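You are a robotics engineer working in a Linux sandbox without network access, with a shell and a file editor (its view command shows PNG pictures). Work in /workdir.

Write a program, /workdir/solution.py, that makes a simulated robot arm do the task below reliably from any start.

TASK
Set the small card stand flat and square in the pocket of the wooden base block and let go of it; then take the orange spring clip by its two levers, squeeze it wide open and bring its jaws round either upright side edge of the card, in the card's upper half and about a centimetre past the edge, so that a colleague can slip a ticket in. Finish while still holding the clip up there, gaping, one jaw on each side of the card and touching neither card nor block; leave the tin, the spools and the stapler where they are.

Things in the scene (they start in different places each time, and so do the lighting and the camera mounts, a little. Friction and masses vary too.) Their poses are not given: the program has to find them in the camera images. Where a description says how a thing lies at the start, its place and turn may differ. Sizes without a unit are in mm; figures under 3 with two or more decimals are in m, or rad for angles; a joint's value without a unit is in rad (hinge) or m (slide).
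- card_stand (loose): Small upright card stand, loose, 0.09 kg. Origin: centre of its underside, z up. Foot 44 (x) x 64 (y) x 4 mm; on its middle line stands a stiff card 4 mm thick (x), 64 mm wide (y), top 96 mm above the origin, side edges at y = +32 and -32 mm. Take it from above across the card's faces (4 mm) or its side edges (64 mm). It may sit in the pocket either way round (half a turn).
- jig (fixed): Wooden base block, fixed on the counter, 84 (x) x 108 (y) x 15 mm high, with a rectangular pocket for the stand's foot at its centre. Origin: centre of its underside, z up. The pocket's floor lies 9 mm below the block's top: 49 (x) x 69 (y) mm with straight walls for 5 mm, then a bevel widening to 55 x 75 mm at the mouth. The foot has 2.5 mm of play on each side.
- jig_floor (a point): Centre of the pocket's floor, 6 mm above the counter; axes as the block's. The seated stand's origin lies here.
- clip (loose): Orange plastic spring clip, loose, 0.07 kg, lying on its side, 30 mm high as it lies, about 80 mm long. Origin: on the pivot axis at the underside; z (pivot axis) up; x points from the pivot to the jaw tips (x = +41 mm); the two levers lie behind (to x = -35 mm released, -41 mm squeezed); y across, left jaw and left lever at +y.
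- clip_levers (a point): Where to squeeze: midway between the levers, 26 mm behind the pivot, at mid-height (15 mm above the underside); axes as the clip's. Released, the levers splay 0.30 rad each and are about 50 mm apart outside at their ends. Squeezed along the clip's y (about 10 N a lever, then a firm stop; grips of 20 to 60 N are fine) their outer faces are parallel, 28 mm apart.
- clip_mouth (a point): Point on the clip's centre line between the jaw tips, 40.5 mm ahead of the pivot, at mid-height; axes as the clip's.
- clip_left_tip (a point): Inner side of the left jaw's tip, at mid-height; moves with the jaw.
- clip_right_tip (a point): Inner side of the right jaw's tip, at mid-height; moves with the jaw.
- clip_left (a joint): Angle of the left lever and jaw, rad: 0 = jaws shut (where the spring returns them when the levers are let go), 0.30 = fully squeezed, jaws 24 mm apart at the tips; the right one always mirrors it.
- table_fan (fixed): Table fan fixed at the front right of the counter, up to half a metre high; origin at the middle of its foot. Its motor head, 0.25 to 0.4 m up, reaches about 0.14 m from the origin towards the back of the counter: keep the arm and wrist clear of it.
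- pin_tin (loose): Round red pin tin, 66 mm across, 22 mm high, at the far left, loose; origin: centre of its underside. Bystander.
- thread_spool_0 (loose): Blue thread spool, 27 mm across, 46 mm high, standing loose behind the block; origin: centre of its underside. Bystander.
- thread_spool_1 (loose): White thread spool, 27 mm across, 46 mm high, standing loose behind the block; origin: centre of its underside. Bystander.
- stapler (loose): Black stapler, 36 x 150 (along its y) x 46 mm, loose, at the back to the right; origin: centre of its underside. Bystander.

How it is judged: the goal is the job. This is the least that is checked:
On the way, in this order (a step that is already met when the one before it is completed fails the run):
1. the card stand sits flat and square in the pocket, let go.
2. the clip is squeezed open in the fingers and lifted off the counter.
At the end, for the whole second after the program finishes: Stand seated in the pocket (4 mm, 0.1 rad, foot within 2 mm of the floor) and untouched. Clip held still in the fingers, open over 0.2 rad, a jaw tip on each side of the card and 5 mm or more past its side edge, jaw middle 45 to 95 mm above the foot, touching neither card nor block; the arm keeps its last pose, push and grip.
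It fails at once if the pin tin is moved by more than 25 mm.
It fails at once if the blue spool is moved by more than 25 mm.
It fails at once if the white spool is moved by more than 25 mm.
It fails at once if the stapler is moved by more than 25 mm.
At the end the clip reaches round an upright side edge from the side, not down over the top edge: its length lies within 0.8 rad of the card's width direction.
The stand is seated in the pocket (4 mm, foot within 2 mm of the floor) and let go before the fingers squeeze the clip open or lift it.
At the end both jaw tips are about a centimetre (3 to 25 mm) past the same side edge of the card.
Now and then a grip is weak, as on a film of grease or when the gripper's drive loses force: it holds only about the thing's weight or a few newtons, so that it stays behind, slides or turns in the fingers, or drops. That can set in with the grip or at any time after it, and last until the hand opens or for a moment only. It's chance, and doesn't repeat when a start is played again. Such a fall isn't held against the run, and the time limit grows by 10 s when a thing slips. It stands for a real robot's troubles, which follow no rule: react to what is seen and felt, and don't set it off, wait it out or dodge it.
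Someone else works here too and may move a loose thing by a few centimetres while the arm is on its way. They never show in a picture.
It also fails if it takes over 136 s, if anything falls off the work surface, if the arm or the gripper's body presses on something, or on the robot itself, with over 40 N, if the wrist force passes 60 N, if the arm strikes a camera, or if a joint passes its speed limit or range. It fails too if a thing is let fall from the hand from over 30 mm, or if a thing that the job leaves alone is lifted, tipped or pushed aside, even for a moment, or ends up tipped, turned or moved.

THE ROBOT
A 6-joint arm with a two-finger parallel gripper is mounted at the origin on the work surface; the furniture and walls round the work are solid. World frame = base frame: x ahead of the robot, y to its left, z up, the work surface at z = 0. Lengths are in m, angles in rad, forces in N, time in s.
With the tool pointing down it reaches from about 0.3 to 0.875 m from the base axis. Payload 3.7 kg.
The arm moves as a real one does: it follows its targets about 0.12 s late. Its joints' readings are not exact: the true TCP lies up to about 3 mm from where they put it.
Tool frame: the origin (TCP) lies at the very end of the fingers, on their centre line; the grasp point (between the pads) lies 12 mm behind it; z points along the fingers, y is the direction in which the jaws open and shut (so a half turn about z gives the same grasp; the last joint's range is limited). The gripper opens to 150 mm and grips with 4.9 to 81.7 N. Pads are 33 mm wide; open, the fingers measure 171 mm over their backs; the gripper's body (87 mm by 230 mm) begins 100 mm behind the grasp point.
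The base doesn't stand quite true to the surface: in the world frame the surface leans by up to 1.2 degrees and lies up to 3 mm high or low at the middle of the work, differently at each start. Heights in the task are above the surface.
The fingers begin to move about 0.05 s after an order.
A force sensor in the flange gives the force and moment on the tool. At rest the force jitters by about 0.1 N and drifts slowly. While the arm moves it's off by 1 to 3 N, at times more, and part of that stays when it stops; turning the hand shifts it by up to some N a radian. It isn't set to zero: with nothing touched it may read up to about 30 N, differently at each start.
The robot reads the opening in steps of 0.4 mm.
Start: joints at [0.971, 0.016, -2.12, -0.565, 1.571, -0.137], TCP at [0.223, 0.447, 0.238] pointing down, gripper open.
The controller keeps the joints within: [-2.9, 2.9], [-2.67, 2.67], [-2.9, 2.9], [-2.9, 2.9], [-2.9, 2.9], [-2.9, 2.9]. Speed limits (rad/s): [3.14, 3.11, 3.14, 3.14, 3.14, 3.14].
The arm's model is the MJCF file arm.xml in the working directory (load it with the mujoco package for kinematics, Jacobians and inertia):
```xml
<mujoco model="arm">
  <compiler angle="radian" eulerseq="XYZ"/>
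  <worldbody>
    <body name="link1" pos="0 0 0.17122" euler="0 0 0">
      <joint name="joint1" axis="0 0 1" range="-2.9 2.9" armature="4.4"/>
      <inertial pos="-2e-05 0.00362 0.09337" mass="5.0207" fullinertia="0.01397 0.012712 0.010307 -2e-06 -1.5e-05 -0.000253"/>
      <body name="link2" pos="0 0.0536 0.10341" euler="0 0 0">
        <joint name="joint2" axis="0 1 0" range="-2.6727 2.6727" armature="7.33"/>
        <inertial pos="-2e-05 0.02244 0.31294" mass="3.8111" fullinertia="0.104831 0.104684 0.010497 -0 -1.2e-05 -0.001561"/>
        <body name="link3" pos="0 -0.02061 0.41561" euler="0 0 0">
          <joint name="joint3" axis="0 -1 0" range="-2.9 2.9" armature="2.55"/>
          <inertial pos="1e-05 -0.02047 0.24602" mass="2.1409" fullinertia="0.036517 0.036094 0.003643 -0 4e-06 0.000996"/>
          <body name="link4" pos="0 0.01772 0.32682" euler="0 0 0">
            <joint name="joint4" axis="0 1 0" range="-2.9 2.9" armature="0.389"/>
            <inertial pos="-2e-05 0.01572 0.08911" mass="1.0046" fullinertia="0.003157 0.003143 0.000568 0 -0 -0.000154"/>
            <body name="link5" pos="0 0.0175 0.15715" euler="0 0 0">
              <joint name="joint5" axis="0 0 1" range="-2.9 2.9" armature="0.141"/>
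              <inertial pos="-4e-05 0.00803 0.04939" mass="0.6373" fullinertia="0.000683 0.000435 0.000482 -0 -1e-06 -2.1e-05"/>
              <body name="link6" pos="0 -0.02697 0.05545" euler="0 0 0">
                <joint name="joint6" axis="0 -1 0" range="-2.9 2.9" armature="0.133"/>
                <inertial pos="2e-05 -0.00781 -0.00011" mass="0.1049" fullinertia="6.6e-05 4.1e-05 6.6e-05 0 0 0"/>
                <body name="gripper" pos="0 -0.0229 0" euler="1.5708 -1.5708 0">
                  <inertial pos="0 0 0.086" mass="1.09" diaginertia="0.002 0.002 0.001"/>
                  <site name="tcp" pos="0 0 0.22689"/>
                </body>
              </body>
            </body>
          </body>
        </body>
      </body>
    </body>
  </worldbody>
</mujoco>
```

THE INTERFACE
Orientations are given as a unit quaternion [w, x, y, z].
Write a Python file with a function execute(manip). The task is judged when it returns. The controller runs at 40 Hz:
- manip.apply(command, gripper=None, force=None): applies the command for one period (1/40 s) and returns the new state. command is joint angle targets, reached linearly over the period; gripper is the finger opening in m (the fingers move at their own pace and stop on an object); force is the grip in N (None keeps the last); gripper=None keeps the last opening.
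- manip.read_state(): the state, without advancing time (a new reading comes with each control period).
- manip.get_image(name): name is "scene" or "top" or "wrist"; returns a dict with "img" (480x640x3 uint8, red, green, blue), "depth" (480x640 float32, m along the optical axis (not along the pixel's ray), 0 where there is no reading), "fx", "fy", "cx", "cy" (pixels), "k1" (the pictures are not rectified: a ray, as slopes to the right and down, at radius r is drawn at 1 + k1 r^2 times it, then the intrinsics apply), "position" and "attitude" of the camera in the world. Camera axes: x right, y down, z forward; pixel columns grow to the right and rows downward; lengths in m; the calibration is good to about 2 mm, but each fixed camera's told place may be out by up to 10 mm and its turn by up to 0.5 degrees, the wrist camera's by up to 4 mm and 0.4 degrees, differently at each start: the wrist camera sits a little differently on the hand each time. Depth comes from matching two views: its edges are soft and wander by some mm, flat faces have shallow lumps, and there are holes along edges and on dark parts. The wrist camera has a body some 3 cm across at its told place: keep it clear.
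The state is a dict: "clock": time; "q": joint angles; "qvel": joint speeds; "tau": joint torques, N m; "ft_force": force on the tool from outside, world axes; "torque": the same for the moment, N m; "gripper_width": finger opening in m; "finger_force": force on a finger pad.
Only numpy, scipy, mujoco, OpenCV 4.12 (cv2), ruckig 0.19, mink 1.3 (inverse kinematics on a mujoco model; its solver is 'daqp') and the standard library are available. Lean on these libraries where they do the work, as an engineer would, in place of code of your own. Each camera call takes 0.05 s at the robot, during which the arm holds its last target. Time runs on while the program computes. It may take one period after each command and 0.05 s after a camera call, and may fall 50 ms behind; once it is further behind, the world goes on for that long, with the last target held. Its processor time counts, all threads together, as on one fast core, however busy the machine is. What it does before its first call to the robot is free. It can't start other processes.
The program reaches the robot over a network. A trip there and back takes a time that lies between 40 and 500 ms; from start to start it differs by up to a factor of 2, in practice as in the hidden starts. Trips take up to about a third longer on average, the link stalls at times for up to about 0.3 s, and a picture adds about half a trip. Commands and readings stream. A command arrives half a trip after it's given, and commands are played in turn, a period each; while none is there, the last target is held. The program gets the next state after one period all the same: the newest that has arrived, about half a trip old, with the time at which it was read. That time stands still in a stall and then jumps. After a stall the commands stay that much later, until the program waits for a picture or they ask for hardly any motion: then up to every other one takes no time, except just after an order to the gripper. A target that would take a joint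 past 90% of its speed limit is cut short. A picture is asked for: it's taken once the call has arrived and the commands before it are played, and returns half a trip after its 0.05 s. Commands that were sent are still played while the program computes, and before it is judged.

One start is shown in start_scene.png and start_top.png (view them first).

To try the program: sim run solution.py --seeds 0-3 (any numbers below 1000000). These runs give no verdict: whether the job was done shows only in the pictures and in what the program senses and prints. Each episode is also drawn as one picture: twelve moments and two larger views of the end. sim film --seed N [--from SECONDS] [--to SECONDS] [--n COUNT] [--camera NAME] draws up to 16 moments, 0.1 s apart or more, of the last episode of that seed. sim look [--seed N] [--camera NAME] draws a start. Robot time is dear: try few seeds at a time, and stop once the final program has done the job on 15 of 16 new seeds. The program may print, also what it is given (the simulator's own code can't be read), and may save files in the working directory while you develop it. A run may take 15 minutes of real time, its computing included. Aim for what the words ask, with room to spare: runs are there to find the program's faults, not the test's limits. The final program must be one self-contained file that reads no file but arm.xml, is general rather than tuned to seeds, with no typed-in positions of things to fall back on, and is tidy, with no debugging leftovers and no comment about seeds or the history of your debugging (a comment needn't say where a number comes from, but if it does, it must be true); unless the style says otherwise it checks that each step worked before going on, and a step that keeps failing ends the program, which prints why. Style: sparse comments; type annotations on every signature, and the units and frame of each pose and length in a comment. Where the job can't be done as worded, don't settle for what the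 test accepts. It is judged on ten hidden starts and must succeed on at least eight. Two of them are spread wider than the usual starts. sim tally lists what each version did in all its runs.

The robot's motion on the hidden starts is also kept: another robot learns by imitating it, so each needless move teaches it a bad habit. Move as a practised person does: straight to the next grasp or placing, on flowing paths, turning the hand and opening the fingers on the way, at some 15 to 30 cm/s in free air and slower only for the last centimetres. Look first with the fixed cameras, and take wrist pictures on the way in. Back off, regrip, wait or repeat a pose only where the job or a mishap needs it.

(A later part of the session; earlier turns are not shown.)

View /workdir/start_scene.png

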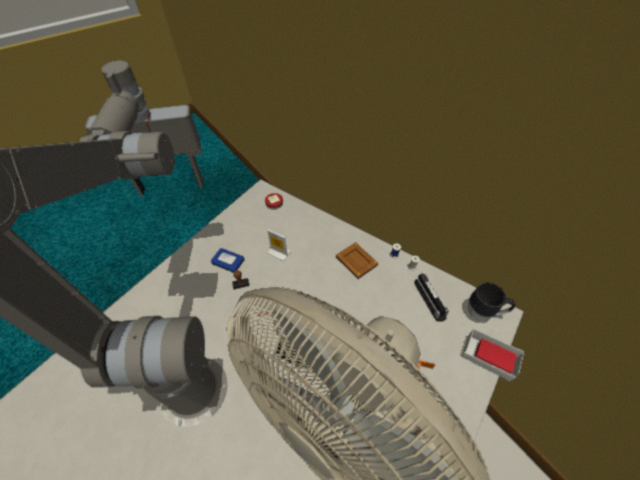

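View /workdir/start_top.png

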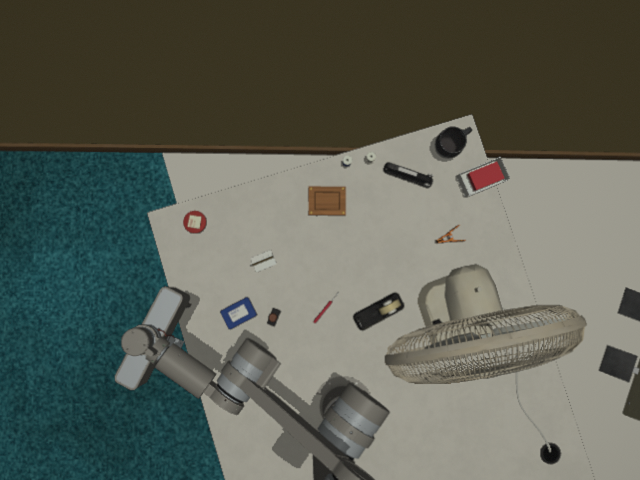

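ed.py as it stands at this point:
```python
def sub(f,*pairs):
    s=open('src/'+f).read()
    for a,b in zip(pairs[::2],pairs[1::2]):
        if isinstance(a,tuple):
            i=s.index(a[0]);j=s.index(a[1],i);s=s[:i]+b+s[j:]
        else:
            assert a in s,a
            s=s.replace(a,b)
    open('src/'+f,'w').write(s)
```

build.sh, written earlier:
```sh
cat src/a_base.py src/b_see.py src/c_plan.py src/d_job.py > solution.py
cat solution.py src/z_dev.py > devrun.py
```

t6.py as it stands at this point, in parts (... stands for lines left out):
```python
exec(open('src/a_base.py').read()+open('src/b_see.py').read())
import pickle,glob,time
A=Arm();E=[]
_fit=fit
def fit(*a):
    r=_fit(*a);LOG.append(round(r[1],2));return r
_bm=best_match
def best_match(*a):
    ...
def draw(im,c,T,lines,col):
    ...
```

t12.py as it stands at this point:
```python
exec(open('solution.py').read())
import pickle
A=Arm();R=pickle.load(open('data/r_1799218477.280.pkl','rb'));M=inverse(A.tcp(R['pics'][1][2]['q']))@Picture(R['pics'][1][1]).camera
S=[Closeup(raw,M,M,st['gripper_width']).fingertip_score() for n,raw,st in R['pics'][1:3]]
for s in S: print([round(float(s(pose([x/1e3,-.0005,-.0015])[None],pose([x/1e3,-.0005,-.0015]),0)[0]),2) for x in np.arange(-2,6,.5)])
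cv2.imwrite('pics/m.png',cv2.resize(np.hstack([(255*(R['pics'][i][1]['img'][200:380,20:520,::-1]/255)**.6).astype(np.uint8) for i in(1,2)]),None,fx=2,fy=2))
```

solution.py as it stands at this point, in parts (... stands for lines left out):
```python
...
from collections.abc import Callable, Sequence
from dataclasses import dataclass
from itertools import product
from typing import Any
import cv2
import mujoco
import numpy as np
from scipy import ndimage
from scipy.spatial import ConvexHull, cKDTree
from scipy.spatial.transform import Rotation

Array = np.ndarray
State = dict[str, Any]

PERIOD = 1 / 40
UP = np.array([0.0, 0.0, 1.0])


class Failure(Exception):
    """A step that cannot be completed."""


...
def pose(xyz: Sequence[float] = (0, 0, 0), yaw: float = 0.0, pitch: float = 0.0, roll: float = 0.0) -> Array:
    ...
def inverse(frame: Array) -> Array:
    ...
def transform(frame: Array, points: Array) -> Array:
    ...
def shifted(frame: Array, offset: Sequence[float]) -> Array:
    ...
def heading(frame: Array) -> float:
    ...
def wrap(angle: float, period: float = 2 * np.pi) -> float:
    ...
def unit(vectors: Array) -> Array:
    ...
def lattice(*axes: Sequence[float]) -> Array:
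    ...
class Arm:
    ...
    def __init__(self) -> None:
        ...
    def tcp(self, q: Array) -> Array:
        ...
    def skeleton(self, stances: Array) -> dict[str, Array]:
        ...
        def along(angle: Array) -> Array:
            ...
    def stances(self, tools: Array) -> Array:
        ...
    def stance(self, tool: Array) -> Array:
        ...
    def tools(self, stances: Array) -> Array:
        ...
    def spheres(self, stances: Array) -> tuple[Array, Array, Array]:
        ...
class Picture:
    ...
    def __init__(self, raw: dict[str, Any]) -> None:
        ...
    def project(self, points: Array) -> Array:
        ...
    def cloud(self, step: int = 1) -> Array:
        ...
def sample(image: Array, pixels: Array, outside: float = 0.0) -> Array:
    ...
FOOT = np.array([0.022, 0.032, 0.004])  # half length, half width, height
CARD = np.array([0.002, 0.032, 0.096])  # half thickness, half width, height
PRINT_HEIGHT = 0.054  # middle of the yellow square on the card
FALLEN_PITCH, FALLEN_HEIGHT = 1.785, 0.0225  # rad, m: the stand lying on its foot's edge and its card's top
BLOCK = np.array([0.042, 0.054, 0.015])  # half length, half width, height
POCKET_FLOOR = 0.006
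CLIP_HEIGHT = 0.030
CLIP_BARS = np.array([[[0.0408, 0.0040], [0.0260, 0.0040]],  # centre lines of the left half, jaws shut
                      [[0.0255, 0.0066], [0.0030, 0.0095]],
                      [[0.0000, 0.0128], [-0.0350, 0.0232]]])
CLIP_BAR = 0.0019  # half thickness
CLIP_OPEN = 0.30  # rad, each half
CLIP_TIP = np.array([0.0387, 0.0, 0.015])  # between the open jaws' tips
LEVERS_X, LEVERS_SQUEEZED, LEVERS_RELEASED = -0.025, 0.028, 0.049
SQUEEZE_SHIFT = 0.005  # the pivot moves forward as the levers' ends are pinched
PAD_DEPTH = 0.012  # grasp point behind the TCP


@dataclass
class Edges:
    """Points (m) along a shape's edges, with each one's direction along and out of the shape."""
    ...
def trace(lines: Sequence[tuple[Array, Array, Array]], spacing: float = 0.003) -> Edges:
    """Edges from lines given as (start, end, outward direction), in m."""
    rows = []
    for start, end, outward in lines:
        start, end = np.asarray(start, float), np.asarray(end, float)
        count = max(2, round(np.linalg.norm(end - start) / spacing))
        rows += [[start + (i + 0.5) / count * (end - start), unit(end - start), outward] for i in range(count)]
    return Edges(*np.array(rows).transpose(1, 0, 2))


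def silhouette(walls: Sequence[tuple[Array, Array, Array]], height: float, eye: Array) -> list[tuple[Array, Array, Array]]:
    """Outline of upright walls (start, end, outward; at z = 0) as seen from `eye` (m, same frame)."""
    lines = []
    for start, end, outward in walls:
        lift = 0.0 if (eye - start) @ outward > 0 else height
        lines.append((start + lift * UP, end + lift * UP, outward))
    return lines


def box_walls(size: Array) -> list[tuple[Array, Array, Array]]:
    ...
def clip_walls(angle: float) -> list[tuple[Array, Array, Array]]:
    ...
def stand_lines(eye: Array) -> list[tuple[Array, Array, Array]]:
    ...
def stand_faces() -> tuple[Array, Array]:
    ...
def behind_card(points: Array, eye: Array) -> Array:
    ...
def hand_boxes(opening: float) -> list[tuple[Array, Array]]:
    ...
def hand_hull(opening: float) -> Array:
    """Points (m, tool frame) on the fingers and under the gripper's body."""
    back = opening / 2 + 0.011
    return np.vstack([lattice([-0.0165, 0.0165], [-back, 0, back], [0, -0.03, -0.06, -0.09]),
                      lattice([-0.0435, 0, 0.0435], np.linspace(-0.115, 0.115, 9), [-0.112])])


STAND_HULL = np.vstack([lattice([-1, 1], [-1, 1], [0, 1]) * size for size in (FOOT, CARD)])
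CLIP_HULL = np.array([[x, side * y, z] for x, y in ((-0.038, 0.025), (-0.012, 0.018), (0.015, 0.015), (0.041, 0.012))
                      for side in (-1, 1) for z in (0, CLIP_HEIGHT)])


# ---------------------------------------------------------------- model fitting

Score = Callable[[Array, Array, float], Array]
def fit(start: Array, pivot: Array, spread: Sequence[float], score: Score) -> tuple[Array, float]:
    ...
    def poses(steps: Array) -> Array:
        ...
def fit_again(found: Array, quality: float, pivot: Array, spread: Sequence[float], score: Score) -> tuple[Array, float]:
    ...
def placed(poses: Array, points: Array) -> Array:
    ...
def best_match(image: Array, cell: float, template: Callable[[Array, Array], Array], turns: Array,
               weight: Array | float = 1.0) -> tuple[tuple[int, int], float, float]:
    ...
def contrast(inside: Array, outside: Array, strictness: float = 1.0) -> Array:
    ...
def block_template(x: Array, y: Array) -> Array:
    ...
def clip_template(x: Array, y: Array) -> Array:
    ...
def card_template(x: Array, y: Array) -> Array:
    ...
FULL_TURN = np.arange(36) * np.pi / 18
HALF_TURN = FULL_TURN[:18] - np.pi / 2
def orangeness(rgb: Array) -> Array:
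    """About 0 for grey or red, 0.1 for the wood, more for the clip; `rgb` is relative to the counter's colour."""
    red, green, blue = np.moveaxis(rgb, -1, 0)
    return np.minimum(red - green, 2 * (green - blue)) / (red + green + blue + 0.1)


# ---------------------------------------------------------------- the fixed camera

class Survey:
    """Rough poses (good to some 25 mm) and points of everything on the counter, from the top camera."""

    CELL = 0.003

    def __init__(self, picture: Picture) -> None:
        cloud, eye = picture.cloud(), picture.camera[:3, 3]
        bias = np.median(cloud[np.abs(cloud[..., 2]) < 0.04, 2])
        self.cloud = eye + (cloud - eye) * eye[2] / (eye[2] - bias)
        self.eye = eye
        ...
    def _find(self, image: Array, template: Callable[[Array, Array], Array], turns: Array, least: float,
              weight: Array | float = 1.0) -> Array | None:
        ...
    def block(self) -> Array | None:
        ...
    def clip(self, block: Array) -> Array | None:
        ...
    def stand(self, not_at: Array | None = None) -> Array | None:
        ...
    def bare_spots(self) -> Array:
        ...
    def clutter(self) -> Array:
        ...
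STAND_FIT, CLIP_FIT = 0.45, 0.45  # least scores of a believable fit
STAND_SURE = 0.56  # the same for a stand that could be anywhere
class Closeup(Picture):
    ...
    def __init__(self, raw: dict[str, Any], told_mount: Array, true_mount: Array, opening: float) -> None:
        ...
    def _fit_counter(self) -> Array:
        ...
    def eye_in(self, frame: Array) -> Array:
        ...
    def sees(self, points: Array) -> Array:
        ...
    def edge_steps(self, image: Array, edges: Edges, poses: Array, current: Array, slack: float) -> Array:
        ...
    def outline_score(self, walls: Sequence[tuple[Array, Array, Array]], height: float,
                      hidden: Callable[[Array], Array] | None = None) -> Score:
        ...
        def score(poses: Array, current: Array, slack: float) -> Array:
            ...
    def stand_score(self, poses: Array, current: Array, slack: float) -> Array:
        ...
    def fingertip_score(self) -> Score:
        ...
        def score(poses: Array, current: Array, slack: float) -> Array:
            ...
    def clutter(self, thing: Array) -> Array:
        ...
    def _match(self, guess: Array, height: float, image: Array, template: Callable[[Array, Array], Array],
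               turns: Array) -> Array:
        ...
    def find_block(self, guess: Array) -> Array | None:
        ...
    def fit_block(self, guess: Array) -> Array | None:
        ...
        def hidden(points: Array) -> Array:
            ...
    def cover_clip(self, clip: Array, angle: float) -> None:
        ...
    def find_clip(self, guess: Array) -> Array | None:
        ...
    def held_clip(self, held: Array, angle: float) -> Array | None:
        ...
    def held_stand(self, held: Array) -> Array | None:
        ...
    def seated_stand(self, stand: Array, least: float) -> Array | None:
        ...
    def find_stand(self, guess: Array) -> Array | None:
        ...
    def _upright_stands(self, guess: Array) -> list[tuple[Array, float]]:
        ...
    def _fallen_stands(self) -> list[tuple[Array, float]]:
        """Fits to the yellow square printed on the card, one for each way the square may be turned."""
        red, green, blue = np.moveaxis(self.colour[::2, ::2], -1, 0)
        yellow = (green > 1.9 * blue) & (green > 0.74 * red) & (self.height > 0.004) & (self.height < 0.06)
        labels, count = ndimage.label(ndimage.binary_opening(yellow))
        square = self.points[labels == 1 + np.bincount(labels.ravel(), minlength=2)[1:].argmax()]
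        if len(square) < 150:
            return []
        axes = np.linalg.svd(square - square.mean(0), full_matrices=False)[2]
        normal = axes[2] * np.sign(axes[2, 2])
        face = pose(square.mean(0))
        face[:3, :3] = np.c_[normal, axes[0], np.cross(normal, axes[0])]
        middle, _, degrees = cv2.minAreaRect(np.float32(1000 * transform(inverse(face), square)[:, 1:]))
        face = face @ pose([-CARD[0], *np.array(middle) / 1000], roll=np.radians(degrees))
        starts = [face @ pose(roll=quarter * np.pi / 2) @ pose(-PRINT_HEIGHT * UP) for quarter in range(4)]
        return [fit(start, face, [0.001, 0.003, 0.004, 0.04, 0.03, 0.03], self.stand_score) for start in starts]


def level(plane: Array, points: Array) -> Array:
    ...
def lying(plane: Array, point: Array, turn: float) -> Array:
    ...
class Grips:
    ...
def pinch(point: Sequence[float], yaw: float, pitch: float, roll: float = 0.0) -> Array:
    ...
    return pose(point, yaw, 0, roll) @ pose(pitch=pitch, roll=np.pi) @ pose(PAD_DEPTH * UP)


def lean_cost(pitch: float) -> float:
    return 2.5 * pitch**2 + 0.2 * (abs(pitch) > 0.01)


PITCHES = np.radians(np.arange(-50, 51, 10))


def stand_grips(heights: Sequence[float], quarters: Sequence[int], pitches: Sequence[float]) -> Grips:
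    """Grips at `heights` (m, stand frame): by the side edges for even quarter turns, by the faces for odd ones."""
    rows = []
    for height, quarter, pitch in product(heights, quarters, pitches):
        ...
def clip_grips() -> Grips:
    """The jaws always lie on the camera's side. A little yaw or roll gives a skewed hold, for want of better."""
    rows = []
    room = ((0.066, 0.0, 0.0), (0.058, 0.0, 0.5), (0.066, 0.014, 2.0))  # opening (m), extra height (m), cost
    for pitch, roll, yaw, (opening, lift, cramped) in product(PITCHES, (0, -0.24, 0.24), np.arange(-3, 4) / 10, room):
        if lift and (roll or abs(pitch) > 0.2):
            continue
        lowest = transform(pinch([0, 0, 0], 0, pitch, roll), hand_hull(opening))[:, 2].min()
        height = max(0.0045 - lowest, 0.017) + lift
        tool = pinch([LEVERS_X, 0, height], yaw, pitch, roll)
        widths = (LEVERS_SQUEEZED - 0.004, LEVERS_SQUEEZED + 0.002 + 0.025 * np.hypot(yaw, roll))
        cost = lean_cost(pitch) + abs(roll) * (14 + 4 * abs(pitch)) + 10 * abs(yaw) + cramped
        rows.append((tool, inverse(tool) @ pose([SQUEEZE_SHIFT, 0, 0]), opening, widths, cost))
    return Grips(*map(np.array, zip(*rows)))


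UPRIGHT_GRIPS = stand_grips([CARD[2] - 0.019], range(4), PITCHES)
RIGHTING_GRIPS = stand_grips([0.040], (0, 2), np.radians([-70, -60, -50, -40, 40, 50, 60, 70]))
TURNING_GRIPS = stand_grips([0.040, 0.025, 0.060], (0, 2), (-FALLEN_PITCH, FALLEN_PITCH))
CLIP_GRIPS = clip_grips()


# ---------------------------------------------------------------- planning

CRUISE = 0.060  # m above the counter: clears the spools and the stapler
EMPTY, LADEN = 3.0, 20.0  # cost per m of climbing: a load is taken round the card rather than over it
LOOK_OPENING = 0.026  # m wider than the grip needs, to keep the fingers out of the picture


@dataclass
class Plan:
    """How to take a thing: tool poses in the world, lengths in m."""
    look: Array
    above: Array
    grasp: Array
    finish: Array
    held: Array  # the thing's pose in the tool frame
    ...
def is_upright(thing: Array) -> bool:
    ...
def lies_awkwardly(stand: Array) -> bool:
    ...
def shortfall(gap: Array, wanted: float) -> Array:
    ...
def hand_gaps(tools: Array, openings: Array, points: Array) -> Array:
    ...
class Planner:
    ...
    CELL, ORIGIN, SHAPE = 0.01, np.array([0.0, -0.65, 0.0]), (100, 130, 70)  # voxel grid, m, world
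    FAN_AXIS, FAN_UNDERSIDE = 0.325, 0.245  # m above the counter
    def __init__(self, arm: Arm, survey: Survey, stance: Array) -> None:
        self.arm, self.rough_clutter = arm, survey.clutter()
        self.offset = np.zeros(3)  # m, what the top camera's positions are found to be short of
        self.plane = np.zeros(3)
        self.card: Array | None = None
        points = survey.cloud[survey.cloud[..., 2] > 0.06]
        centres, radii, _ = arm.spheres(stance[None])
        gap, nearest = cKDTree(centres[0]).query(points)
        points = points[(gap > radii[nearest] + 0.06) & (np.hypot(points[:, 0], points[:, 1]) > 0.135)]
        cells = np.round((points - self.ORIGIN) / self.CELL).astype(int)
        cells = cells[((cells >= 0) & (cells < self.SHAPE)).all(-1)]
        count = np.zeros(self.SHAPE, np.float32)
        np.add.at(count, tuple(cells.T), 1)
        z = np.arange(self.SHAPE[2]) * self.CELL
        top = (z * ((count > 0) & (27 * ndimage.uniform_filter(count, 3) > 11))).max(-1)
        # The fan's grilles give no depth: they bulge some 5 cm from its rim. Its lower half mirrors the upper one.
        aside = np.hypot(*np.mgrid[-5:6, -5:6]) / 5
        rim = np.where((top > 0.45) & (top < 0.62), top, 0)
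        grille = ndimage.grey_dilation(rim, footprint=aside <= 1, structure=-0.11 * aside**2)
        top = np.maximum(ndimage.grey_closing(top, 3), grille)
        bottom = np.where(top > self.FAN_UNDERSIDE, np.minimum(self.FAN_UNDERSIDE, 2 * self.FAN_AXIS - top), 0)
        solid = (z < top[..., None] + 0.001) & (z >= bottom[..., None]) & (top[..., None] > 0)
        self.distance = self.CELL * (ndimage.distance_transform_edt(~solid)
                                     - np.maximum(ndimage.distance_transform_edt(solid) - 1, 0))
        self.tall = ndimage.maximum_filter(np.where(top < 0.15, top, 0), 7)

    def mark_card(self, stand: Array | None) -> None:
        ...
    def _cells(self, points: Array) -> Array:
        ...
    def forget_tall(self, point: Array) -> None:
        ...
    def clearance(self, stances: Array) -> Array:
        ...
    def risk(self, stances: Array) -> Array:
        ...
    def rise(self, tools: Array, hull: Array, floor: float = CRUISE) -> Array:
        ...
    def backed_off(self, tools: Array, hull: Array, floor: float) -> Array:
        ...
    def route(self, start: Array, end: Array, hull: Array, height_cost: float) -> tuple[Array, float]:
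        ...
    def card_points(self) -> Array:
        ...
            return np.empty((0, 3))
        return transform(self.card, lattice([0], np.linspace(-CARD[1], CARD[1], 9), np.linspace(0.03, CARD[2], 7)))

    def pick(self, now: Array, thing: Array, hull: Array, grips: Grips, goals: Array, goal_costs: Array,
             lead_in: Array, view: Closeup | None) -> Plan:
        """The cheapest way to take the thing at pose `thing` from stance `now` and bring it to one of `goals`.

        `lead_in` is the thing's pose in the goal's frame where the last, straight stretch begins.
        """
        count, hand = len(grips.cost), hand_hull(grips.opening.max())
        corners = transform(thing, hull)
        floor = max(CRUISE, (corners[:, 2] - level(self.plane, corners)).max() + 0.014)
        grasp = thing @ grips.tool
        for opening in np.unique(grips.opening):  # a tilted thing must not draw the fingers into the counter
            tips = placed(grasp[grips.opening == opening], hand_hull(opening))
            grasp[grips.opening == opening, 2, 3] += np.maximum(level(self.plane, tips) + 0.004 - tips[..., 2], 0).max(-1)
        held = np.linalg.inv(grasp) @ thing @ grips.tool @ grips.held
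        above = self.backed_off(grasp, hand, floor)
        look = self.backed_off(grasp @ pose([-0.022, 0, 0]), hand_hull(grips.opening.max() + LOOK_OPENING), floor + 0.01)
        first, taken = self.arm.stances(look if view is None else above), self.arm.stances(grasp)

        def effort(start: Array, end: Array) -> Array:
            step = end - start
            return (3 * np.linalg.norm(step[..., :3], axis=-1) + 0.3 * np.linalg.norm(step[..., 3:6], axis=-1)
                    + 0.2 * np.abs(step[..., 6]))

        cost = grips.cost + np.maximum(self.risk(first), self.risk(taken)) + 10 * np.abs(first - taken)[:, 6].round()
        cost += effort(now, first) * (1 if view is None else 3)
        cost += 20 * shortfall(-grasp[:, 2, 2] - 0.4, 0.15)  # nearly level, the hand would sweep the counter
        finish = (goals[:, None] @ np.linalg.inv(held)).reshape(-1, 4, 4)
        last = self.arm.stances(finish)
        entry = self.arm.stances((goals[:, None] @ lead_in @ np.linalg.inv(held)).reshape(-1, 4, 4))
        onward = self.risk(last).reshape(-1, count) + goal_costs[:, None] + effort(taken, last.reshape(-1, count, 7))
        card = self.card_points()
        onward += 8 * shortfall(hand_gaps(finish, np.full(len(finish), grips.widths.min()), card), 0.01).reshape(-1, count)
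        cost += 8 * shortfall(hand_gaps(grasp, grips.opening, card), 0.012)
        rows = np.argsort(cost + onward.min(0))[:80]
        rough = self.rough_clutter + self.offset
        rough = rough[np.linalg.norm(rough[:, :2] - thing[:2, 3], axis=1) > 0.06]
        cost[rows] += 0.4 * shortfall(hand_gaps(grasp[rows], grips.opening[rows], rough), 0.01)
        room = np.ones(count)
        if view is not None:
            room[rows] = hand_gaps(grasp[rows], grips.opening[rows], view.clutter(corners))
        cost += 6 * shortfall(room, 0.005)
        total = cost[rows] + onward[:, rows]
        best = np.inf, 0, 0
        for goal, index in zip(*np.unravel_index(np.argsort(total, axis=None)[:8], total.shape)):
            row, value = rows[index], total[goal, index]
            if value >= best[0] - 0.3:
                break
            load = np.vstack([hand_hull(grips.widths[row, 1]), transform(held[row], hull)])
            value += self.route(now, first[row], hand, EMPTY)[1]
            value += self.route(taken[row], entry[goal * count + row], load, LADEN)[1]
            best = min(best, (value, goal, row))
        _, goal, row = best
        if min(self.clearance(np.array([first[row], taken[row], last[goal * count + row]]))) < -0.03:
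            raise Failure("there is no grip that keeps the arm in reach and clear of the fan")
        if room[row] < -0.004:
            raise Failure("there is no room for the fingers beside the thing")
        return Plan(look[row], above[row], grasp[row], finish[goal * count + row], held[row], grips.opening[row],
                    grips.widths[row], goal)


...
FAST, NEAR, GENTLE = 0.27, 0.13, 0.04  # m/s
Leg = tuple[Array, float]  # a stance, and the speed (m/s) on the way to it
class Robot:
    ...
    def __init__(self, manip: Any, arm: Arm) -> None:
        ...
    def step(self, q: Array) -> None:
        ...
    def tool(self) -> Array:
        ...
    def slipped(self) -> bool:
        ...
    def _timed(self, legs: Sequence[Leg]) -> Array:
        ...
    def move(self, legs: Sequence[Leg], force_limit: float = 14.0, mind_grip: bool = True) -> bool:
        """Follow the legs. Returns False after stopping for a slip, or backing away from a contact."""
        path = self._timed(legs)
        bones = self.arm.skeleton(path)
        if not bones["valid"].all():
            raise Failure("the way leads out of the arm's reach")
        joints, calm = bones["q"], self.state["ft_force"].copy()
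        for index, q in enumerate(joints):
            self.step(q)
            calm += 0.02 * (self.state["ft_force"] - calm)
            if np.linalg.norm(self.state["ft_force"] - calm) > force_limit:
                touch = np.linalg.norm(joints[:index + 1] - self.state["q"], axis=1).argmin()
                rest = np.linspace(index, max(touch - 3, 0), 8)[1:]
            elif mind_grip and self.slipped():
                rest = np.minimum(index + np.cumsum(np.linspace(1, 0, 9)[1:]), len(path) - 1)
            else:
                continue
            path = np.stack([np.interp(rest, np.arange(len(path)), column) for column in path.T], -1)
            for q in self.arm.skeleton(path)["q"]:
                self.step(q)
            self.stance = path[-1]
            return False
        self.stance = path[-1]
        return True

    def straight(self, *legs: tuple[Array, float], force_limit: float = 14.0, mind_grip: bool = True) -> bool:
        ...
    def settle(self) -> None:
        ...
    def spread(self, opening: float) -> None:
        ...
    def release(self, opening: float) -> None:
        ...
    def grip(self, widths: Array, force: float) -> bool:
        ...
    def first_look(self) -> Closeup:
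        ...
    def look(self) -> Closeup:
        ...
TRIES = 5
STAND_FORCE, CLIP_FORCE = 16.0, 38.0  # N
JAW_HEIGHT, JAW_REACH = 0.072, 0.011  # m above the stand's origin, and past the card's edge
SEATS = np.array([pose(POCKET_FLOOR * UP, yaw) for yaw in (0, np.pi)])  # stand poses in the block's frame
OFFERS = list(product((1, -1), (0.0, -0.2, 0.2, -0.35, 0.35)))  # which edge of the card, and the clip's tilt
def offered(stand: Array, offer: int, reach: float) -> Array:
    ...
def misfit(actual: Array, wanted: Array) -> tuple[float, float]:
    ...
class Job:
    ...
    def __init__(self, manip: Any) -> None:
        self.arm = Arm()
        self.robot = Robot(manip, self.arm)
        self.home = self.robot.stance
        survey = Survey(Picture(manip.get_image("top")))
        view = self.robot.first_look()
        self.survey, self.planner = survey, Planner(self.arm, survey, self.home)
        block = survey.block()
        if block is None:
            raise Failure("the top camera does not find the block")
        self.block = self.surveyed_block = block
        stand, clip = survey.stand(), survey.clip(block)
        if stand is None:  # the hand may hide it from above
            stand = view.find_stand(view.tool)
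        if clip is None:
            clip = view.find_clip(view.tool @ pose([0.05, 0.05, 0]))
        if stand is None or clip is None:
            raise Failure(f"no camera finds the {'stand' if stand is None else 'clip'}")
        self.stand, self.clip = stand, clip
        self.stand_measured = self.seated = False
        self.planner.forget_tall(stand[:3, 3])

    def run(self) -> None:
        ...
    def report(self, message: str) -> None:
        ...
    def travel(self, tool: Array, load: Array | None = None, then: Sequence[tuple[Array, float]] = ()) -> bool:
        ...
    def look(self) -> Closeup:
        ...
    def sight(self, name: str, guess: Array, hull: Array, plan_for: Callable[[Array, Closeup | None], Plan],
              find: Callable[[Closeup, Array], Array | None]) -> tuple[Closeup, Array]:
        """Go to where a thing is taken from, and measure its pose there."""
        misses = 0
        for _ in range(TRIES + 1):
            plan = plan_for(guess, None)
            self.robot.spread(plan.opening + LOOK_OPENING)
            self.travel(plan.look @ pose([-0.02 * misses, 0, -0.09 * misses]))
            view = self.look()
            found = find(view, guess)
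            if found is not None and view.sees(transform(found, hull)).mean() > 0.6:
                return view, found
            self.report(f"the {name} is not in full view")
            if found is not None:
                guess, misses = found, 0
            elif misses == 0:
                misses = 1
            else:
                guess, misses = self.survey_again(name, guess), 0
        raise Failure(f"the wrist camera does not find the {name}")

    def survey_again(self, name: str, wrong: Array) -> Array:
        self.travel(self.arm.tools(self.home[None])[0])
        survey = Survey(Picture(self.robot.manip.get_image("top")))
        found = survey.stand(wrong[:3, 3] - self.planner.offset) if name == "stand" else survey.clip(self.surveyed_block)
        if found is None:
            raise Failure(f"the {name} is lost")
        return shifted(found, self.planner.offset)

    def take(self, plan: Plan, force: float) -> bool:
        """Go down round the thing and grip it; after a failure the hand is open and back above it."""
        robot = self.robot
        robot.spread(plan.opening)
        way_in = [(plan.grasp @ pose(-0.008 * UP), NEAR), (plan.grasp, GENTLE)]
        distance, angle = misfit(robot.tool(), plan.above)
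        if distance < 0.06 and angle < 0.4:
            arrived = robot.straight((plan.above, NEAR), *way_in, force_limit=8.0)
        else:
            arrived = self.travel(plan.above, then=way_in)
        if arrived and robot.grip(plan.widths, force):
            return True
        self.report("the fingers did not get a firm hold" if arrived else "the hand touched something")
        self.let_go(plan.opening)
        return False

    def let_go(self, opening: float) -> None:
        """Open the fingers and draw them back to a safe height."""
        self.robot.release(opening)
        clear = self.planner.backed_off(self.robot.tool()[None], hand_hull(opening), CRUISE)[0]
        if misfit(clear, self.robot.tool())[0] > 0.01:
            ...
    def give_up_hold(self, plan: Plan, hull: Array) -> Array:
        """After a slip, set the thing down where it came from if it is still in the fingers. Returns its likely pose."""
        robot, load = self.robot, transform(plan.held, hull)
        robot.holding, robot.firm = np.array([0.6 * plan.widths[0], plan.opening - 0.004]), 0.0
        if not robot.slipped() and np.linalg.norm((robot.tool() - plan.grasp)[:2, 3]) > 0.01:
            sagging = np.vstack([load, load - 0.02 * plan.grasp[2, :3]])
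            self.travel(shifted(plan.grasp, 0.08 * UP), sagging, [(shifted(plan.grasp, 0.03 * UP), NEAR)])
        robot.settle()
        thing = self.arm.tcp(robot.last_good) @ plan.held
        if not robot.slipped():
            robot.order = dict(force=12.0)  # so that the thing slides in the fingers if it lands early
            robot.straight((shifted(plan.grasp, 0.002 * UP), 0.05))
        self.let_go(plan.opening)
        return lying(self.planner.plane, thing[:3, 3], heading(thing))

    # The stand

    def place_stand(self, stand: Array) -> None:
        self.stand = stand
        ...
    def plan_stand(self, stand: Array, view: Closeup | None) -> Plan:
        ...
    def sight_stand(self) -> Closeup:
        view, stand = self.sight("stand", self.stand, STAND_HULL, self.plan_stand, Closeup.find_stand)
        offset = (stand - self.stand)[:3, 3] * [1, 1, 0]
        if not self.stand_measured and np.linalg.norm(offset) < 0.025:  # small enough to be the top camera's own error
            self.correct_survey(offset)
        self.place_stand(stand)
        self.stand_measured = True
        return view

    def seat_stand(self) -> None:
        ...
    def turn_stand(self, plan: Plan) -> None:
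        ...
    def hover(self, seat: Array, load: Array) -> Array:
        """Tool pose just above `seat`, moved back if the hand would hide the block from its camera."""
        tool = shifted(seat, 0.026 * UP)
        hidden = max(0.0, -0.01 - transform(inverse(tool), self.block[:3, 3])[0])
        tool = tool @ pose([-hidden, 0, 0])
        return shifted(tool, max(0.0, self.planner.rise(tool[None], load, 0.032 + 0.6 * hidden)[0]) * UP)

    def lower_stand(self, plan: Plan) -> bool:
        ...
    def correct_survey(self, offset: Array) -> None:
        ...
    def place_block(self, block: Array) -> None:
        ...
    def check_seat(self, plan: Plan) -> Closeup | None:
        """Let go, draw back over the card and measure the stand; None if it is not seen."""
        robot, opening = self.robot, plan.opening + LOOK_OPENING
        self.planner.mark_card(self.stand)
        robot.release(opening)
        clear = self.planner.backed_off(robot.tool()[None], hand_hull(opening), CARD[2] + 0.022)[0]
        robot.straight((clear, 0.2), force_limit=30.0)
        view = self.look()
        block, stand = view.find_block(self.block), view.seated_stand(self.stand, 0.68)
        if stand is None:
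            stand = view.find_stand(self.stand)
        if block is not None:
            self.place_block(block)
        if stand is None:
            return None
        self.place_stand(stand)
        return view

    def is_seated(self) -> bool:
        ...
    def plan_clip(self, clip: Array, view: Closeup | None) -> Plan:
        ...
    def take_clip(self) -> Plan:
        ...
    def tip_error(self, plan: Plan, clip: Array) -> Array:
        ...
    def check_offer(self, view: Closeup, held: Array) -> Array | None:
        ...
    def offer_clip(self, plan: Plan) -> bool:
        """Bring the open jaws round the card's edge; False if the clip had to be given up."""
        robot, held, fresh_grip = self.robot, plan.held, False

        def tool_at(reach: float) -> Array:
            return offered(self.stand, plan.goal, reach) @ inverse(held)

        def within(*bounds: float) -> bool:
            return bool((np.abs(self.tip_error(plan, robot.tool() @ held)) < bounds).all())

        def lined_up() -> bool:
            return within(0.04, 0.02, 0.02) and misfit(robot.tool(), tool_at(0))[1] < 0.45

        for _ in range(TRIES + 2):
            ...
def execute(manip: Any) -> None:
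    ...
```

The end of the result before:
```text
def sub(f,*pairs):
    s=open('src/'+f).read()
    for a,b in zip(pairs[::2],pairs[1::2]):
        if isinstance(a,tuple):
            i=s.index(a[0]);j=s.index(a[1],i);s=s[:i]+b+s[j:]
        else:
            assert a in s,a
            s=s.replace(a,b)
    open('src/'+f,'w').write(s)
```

```bash
cd /workdir && cat > e30.py <<'EOF'
from ed import sub
sub('d_job.py',
 ("        misses = 0\n        for _ in range(TRIES + 1):", '        raise Failure(f"the wrist camera does not find the {name}")'),
'''        misses, wide = 0, False
        for _ in range(TRIES + 1):
            plan = plan_for(guess, None)
            self.robot.spread(plan.opening + LOOK_OPENING)
            self.travel(plan.look @ pose([-0.02, 0, -0.09]) if wide else plan.look)
            view = self.look()
            found = find(view, guess)
            if found is None:
                self.report(f"the {name} is not seen")
                misses += 1
                if misses > 3:
                    break
                guess, wide = self.survey_again(name, guess) if wide else guess, not wide
                continue
            expected = np.linalg.norm((found - guess)[:2, 3]) < 0.09 and is_upright(found) == is_upright(guess)
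            if expected and view.sees(transform(found, hull)).mean() > 0.6:
                return view, found
            self.report(f"the {name} is not in full view")
            guess, wide = found, False
''',
'''        self.let_go(plan.opening)
        return False

    def let_go(self, opening: float) -> None:
        """Open the fingers and draw them back to a safe height."""
        self.robot.release(opening)
        clear = self.planner.backed_off(self.robot.tool()[None], hand_hull(opening), CRUISE)[0]
''','''        self.let_go(plan.opening, CRUISE if arrived else CRUISE + 0.03)
        return False

    def let_go(self, opening: float, height: float = CRUISE) -> None:
        """Open the fingers to `opening` (m) and draw them back to `height` (m) above the counter."""
        self.robot.release(opening)
        clear = self.planner.backed_off(self.robot.tool()[None], hand_hull(opening), height)[0]
''',
"view.find_block(self.block), view.seated_stand(self.stand, 0.68)","view.fit_block(self.block), view.seated_stand(self.stand, 0.68)",
'''measure the stand; None if it is not seen."""''','''measure the stand; None if it is not seen standing."""''',
'''        self.place_stand(stand)
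        return view

    def is_seated''','''        self.place_stand(stand)
        return view if is_upright(stand) else None

    def is_seated''',
)
EOF
python e30.py && sh build.sh && python - <<'EOF'
import ast,re
s=open('/workdir/solution.py').read();t=ast.parse(s)
names=set()
for n in ast.walk(t):
    if isinstance(n,(ast.FunctionDef,ast.ClassDef)): names.add(n.name)
    if isinstance(n,ast.Name) and isinstance(n.ctx,ast.Store): names.add(n.id)
    if isinstance(n,ast.Attribute) and isinstance(n.ctx,ast.Store): names.add(n.attr)
    if isinstance(n,ast.alias): names.add(n.asname or n.name)
    if isinstance(n,ast.arg): names.add(n.arg)
    if isinstance(n,ast.FunctionDef):
        if n.returns is None or any(a.annotation is None and a.arg!='self' for a in n.args.args): print('annot',n.name)
        loads={m.id for m in ast.walk(n) if isinstance(m,ast.Name) and isinstance(m.ctx,ast.Load)}
        for m in ast.walk(n):
            if isinstance(m,ast.Name) and isinstance(m.ctx,ast.Store) and m.id not in loads and m.id!='_': print('unused local',n.name,m.id)
            if isinstance(m,ast.arg) and m.arg not in loads: print('unused arg',n.name,m.arg)
used={n.id for n in ast.walk(t) if isinstance(n,ast.Name) and isinstance(n.ctx,ast.Load)}|{n.attr for n in ast.walk(t) if isinstance(n,ast.Attribute) and isinstance(n.ctx,ast.Load)}
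print(names-used)
for i,l in enumerate(s.split('\n')):
    if len(l)>120: print(i+1,len(l),l)
print(len(s.split('\n')))
EOF
```

```text
unused local _fallen_stands count
{'execute', '_'}
234 123 def silhouette(walls: Sequence[tuple[Array, Array, Array]], height: float, eye: Array) -> list[tuple[Array, Array, Array]]:
627 121             stand, quality = fit_again(stand, quality, pads, [0.005, 0.001, 0.008, 0.007, 0.12, 0.012], self.stand_score)
916 122             grasp[grips.opening == opening, 2, 3] += np.maximum(level(self.plane, tips) + 0.004 - tips[..., 2], 0).max(-1)
919 121         look = self.backed_off(grasp @ pose([-0.022, 0, 0]), hand_hull(grips.opening.max() + LOOK_OPENING), floor + 0.01)
935 123         onward += 8 * shortfall(hand_gaps(finish, np.full(len(finish), grips.widths.min()), card), 0.01).reshape(-1, count)
998 124         return not self.holding[0] < self.state["gripper_width"] < self.holding[1] or self.state["finger_force"] < self.firm
1197 121         found = survey.stand(wrong[:3, 3] - self.planner.offset) if name == "stand" else survey.clip(self.surveyed_block)
1226 121         """After a slip, set the thing down where it came from if it is still in the fingers. Returns its likely pose."""
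1456
```

```bash
cd /workdir && cat > e31.py <<'EOF'
from ed import sub
sub('a_base.py',"PERIOD = 1 / 40\n","PERIOD = 1 / 40  # s\n",
"State = dict[str, Any]\n","State = dict[str, Any]\nLine = tuple[Array, Array, Array]  # start and end (m, a shape's frame), and the direction out of the shape\n")
s=open('src/b_see.py').read().replace('tuple[Array, Array, Array]','Line');open('src/b_see.py','w').write(s)
sub('b_see.py',
'''    """Edges from lines given as (start, end, outward direction), in m."""''','''    """Edge points `spacing` (m) apart along the lines."""''',
'''    """Outline of upright walls (start, end, outward; at z = 0) as seen from `eye` (m, same frame)."""''',
'''    """Outline of walls that rise from lines at z = 0 to `height` (m), as seen from `eye` (m, same frame)."""''',
'''            stand, quality = fit_again(stand, quality, pads, [0.005, 0.001, 0.008, 0.007, 0.12, 0.012], self.stand_score)''',
'''            stand, quality = fit_again(stand, quality, pads, [0.005, 0.001, 0.008, 0.007, 0.12, 0.012],
                                       self.stand_score)''',
"labels, count = ndimage.label(","labels, _ = ndimage.label(",
"STAND_HULL = np.vstack(","# Corner points (m, each in its thing's frame)\nSTAND_HULL = np.vstack(",
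"    CELL = 0.003\n","    CELL = 0.003  # m\n",
"LEVERS_X, LEVERS_SQUEEZED, LEVERS_RELEASED = -0.025, 0.028, 0.049\n","LEVERS_X, LEVERS_SQUEEZED, LEVERS_RELEASED = -0.025, 0.028, 0.049  # where to grip, and the widths there\n",
)
sub('c_plan.py',
'''            tips = placed(grasp[grips.opening == opening], hand_hull(opening))
            grasp[grips.opening == opening, 2, 3] += np.maximum(''','''            alike = grips.opening == opening
            tips = placed(grasp[alike], hand_hull(opening))
            grasp[alike, 2, 3] += np.maximum(''',
'''        look = self.backed_off(grasp @ pose([-0.022, 0, 0]), hand_hull(grips.opening.max() + LOOK_OPENING), floor + 0.01)''',
'''        look = self.backed_off(grasp @ pose([-0.022, 0, 0]), hand_hull(grips.opening.max() + LOOK_OPENING),
                               floor + 0.01)''',
'''        card = self.card_points()
        onward += 8 * shortfall(hand_gaps(finish, np.full(len(finish), grips.widths.min()), card), 0.01).reshape(-1, count)''',
'''        card, shut = self.card_points(), np.full(len(finish), grips.widths.min())
        onward += 8 * shortfall(hand_gaps(finish, shut, card), 0.01).reshape(-1, count)''',
'''    look: Array
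    above: Array
    grasp: Array
    finish: Array
''','''    look: Array  # where the wrist camera measures the thing
    above: Array  # where the straight way in begins
    grasp: Array
    finish: Array  # where the thing is at its goal
''',
'''    opening: float
    widths: Array
    goal''','''    opening: float  # on the way in
    widths: Array  # least and greatest opening when holding
    goal''',
"PITCHES = np.radians(np.arange(-50, 51, 10))","PITCHES = np.radians(np.arange(-50, 51, 10))  # rad, the hand's lean from upright",
"        self.plane = np.zeros(3)\n        self.card: Array | None = None\n","        self.plane = np.zeros(3)  # the counter, as `level` takes it\n        self.card: Array | None = None  # the standing card's pose, world\n",
"        `lead_in` is the thing's pose in the goal's frame where the last, straight stretch begins.\n",
"        `hull` holds its corners (m, own frame), and `lead_in` is its pose in the goal's frame where the last,\n        straight stretch begins. `view` is the picture it was measured in, or None if it has yet to be looked at.\n",
)
sub('d_job.py',
'''        return not self.holding[0] < self.state["gripper_width"] < self.holding[1] or self.state["finger_force"] < self.firm''',
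'''        least, greatest = self.holding
        return not least < self.state["gripper_width"] < greatest or self.state["finger_force"] < self.firm''',
'''        found = survey.stand(wrong[:3, 3] - self.planner.offset) if name == "stand" else survey.clip(self.surveyed_block)
''','''        not_at = wrong[:3, 3] - self.planner.offset  # m, as the top camera sees it
        found = survey.stand(not_at) if name == "stand" else survey.clip(self.surveyed_block)
''',
'''"""After a slip, set the thing down where it came from if it is still in the fingers. Returns its likely pose."""''',
'''"""After a slip, put the thing back if it is still in the fingers. Returns its likely pose."""''',
'''"""Go to where a thing is taken from, and measure its pose there."""''',
'''"""Go to a thing that is expected at pose `guess`, with corners `hull` (m, own frame), and measure its pose."""''',
'''    def survey_again(self, name: str, wrong: Array) -> Array:
''','''    def survey_again(self, name: str, wrong: Array) -> Array:
        """Clear the top camera's view and find the thing that was not at pose `wrong`."""
''',
'''        """Follow the legs. Returns False after stopping for a slip, or backing away from a contact."""''',
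'''        """Follow the legs. Returns False after stopping for a slip, or backing away from `force_limit` (N)."""''',
'''        """Tool pose just above `seat`, moved back if the hand would hide the block from its camera."""''',
'''        """Tool pose just above the tool pose `seat`, moved back if the hand would hide the block from its camera."""''',
'''        self.stand, self.clip = stand, clip
''','''        self.stand, self.clip = stand, clip  # poses, world
''',
"        self.block = self.surveyed_block = block\n","        self.block = self.surveyed_block = block  # poses, world\n",
'''        def within(*bounds: float) -> bool:
''','''        def within(*bounds: float) -> bool:  # m, on the tips' error
''',
)
EOF
python e31.py && sh build.sh && awk 'length>120{print FILENAME":"FNR": "length}' solution.py; python -c "exec(open('solution.py').read())" && time sim run devrun.py --seeds 100-103 2>&1 | tail -130
```

```text
       fit_block (([483.8, 187.6, 1.2], [-0.463, 0.004, -0.006]), 'd', [-2.2, -2.4, 0.0]) [0.57]
       look [-0.8, -0.0, -0.4] [0.75]
       fit_block (([484.2, 187.3, 1.2], [-0.461, 0.005, -0.006]), 'd', [0.3, -0.3, 0.0]) [0.64]
       seated_stand (([484.2, 187.8, 7.2], [-0.476, 0.008, -0.004]), 'd', [0.4, 0.2, 0.0]) [0.81]
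       is_seated ([-0.2, 0.5, 6.0], [-0.014, 0.003, 0.002]) 
     15.3 s: the stand is seated
       pick ([0.0, 0.0, -0.0], np.int64(0), np.float64(0.066), [104.0, 121.0, 153.0]) 
       look [-0.8, -0.0, -0.4] [0.75]
       find_clip (([415.9, 289.1, 1.0], [0.141, 0.007, -0.004]), 'd', [-2.3, 2.8, 1.0]) [0.74]
       pick ([-0.0, 0.0, -0.0], np.int64(0), np.float64(0.066), [107.0, 123.0, 153.0]) 
       grip (True, 20.1583, 0.0268, 38.0) 
       held_clip ([-0.2, 0.1, -1.8], [0.001, 0.033, 0.005]) [0.68]
       fit_block (([484.7, 190.6, 0.7], [-0.465, 0.007, -0.012]), 'd', [0.5, 3.3, -0.5]) [0.71]
       seated_stand (([484.2, 191.3, 6.5], [-0.472, 0.007, -0.02]), 'd', [-0.6, 0.2, -0.2]) [0.74]
       held_clip ([-0.4, -0.0, -0.1], [0.002, 0.012, -0.002]) [0.65]
       fit_block (([485.0, 191.1, 0.5], [-0.463, 0.007, -0.012]), 'd', [0.4, 0.5, -0.2]) [0.71]
       seated_stand (([484.2, 190.7, 6.6], [-0.457, 0.006, -0.009]), 'd', [-0.4, -1.2, 0.3]) [0.81]
     25.1 s: the open clip is round the card's edge
seed 101: ran (27.06 s, 2.42 s of it while the program computed)
  peaks (forces smoothed over 0.04 s; joint_speed as a share of its limit): {'wrist_N': 6.24, 'joint_speed': 0.54}
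  printed:
    data/r_1799219564.805.pkl
       pick ([1.571, 0.0, -0.0], np.int64(0), np.float64(0.044), [162.0, 158.0, 47.0]) 
       look [-0.5, 0.7, -1.4] [0.91]
       find_stand (([508.1, 276.6, -3.5], [-0.004, -0.02, -0.012]), 'd', [1.9, -0.3, -3.5]) [0.76]
       is_seated ([-41.7, 311.9, -3.5], [-0.004, -0.02, -0.012]) 
       pick ([1.571, 0.0, -0.0], np.int64(0), np.float64(0.044), [163.0, 160.0, 47.0]) 
       grip (True, 6.6167, 0.0049, 16.0) 
       held_stand ([-0.4, 1.0, -0.2], [-0.001, 0.004, 0.012]) [0.79]
       fit_block (([547.1, -37.8, -0.2], [0.094, -0.017, -0.014]), 'd', [1.3, -0.5, 0.0]) [0.86]
       look [-0.5, 0.6, -1.5] [0.91]
       fit_block (([547.4, -37.9, -0.1], [0.094, -0.017, -0.014]), 'd', [0.3, -0.1, 0.1]) [0.84]
       seated_stand (([547.0, -37.1, 5.8], [0.12, -0.011, -0.02]), 'd', [0.0, 0.7, 0.0]) [0.76]
       is_seated ([-0.2, 0.8, 6.0], [0.026, 0.005, -0.005]) 
     12.6 s: the stand is seated
       pick ([-0.0, -0.698, -0.0], np.int64(0), np.float64(0.066), [72.0, 39.0, 151.0]) 
       look [-0.6, 0.6, -1.1] [0.88]
       find_clip (([454.4, -240.2, -0.5], [-2.568, 0.01, 0.017]), 'd', [-3.0, 1.7, -0.5]) [0.92]
       pick ([-0.0, -0.698, -0.0], np.int64(0), np.float64(0.066), [87.0, 42.0, 151.0]) 
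       grip (True, 20.2083, 0.0265, 37.8) 
       held_clip ([2.4, -0.6, -2.0], [-0.023, -0.053, -0.022]) [0.81]
       fit_block (([548.0, -32.8, 0.1], [0.095, -0.017, -0.013]), 'd', [0.6, 5.1, 0.2]) [0.85]
       seated_stand (([548.4, -32.8, 6.2], [0.12, -0.023, -0.012]), 'd', [0.8, -0.9, 0.2]) [0.79]
       held_clip ([-0.1, -0.0, 0.1], [-0.005, -0.018, -0.002]) [0.78]
       fit_block (([547.8, -33.2, 0.1], [0.094, -0.017, -0.013]), 'd', [-0.2, -0.5, 0.0]) [0.86]
       seated_stand (([547.7, -33.8, 6.1], [0.113, -0.018, -0.013]), 'd', [-0.6, -0.6, -0.1]) [0.78]
     25.3 s: the open clip is round the card's edge
seed 102: ran (25.17 s, 2.07 s of it while the program computed)
  peaks (forces smoothed over 0.04 s; joint_speed as a share of its limit): {'wrist_N': 5.77, 'joint_speed': 0.54}; upsets: ['card_stand was moved 26 mm at 3.1 s']
  printed:
    data/r_1799219564.837.pkl
       pick ([1.571, 0.0, -0.0], np.int64(0), np.float64(0.044), [102.0, 113.0, 100.0]) 
       look [3.1, -0.0, 3.2] [0.84]
       find_stand (([466.1, 192.0, -1.5], [-1.37, 0.005, 0.005]), 'd', [-35.6, -1.5, -1.5]) [0.79]
       is_seated ([-184.5, 91.4, -1.5], [-1.195, 0.005, 0.005]) 
       pick ([1.571, 0.0, -0.0], np.int64(0), np.float64(0.044), [83.0, 90.0, 100.0]) 
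       grip (True, 6.2167, 0.0049, 16.0) 
       held_stand ([-0.7, 0.5, -0.0], [0.004, 0.007, -0.003]) [0.76]
       fit_block (([620.8, 57.7, -3.1], [-0.203, -0.001, 0.009]), 'd', [-1.2, -2.3, -0.0]) [0.86]
       look [3.1, -0.1, 3.2] [0.81]
       fit_block (([620.8, 58.0, -3.0], [-0.203, -0.001, 0.009]), 'd', [0.0, 0.2, 0.1]) [0.85]
       seated_stand (([621.5, 57.5, 3.1], [-0.2, 0.003, 0.004]), 'd', [0.7, -0.2, 0.1]) [0.77]
       is_seated ([0.8, -0.2, 6.0], [0.003, 0.004, -0.004]) 
     11.7 s: the stand is seated
       pick ([-0.0, -0.175, -0.0], np.int64(5), np.float64(0.066), [52.0, 49.0, 74.0]) 
       look [3.2, -0.0, 3.1] [0.83]
       find_clip (([618.4, -209.8, -6.0], [-2.467, 0.002, -0.009]), 'd', [0.6, 2.3, -6.0]) [0.85]
       pick ([0.0, -0.175, -0.0], np.int64(5), np.float64(0.066), [50.0, 42.0, 74.0]) 
       grip (True, 17.8417, 0.0268, 37.8) 
       held_clip ([-0.7, -0.4, 2.0], [-0.002, 0.071, 0.006]) [0.81]
       fit_block (([620.2, 58.5, -3.9], [-0.202, -0.0, 0.009]), 'd', [-0.6, 0.6, -0.9]) [0.87]
       seated_stand (([620.3, 56.1, 2.1], [-0.195, 0.006, 0.01]), 'd', [-0.7, -2.0, -0.1]) [0.81]
       held_clip ([0.5, -0.2, -0.9], [-0.005, 0.0, -0.013]) [0.79]
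       fit_block (([620.3, 58.4, -4.0], [-0.204, -0.001, 0.009]), 'd', [0.1, -0.1, -0.1]) [0.86]
       seated_stand (([620.8, 56.0, 2.2], [-0.198, 0.001, 0.013]), 'd', [0.5, -0.0, 0.3]) [0.78]
     23.4 s: the open clip is round the card's edge
seed 103: ran (86.08 s, 7.48 s of it while the program computed)
  peaks (forces smoothed over 0.04 s; joint_speed as a share of its limit): {'wrist_N': 5.64, 'joint_speed': 0.4}; upsets: ['card_stand was moved 18 mm at 4.5 s']
  printed:
    data/r_1799219564.752.pkl
       pick ([-0.0, 0.524, -0.0], np.int64(0), np.float64(0.086), [64.0, 42.0, 86.0]) 
       look [-0.3, 2.1, 0.0] [0.71]
       find_stand (([589.2, -275.2, -0.8], [0.895, -0.003, -0.009]), 'd', [-2.7, -43.3, -0.8]) [0.77]
       is_seated ([61.9, -310.1, -0.8], [0.546, -0.003, -0.009]) 
       pick ([-0.0, 0.524, -0.0], np.int64(0), np.float64(0.086), [50.0, 26.0, 86.0]) 
       grip (True, 7.7083, 0.0639, 16.0) 
       held_stand ([-0.7, -0.2, -1.0], [0.001, -0.001, -0.001]) [0.87]
       fit_block (([420.7, -29.6, -2.3], [0.36, -0.007, -0.006]), 'd', [-6.3, -2.6, -0.0]) [0.67]
       look [-0.2, 2.2, -0.1] [0.71]
       fit_block (([420.6, -29.7, -2.4], [0.359, -0.007, -0.006]), 'd', [-0.1, -0.1, -0.1]) [0.65]
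       seated_stand (([420.3, -29.9, 3.5], [0.359, -0.005, -0.005]), 'd', [-0.4, -0.3, -0.2]) [0.83]
       is_seated ([-0.3, -0.1, 5.9], [0.0, 0.002, 0.001]) 
     13.6 s: the stand is seated
       pick ([0.0, 0.873, -0.0], np.int64(5), np.float64(0.066), [97.0, 31.0, 40.0]) 
       look [-0.3, 2.2, -0.0] [0.71]
       find_clip (([552.9, 236.4, 0.2], [2.351, 0.009, -0.008]), 'd', [3.3, 2.1, 0.2]) [0.7]
       pick ([-0.0, 0.873, -0.0], np.int64(5), np.float64(0.066), [101.0, 49.0, 40.0]) 
       grip (True, 20.325, 0.0265, 38.0) 
       held_clip None [0.34, 0.14, 0.31]
     23.5 s: the clip has to be taken afresh
       pick ([-0.0, 0.873, -0.0], np.int64(5), np.float64(0.066), [97.0, 50.0, 40.0]) 
       find_clip (([553.6, 235.6, 0.3], [2.358, 0.009, -0.008]), 'd', [4.7, -3.8, 1.4]) [0.69]
       pick ([0.0, 0.873, -0.0], np.int64(5), np.float64(0.066), [101.0, 47.0, 40.0]) 
       grip (True, 33.975, 0.0265, 38.0) 
       held_clip None [0.33, 0.25, 0.25]
     37.1 s: the clip has to be taken afresh
       pick ([-0.0, 0.873, -0.0], np.int64(5), np.float64(0.066), [97.0, 48.0, 40.0]) 
       find_clip (([554.3, 235.0, 0.3], [2.363, 0.009, -0.008]), 'd', [4.5, -3.4, 1.6]) [0.68]
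       pick ([-0.0, 0.873, -0.0], np.int64(5), np.float64(0.066), [101.0, 46.0, 40.0]) 
       grip (True, 47.7083, 0.0265, 38.0) 
       held_clip None [0.33, 0.19, 0.3]
     51.0 s: the clip has to be taken afresh
       pick ([0.0, 0.873, -0.0], np.int64(5), np.float64(0.066), [97.0, 47.0, 40.0]) 
       find_clip (([554.9, 234.3, 0.3], [2.368, 0.009, -0.008]), 'd', [4.7, -3.6, 1.6]) [0.68]
       pick ([0.0, 0.873, -0.0], np.int64(5), np.float64(0.066), [102.0, 44.0, 40.0]) 
       grip (True, 61.4167, 0.0265, 38.0) 
       held_clip None [0.33, 0.29, 0.3]
     64.6 s: the clip has to be taken afresh
       pick ([-0.0, 0.873, -0.0], np.int64(5), np.float64(0.066), [97.0, 45.0, 40.0]) 
       find_clip (([555.6, 233.6, 0.3], [2.373, 0.009, -0.008]), 'd', [4.7, -3.6, 1.5]) [0.69]
       pick ([0.0, 0.873, -0.0], np.int64(5), np.float64(0.066), [102.0, 42.0, 40.0]) 
       grip (True, 75.0417, 0.0265, 38.0) 
       held_clip None [0.33, 0.26, 0.32]
     78.2 s: the clip has to be taken afresh
    Giving up: the clip could not be held round the card
seed 100 drawn, picture: /workdir/pics/film_47_100.png
seed 101 drawn, picture: /workdir/pics/film_47_101.png
seed 102 drawn, picture: /workdir/pics/film_47_102.png
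seed 103 drawn, picture: /workdir/pics/film_47_103.png
4 run

real	3m16.310s
user	0m0.071s
sys	0m0.021s
```

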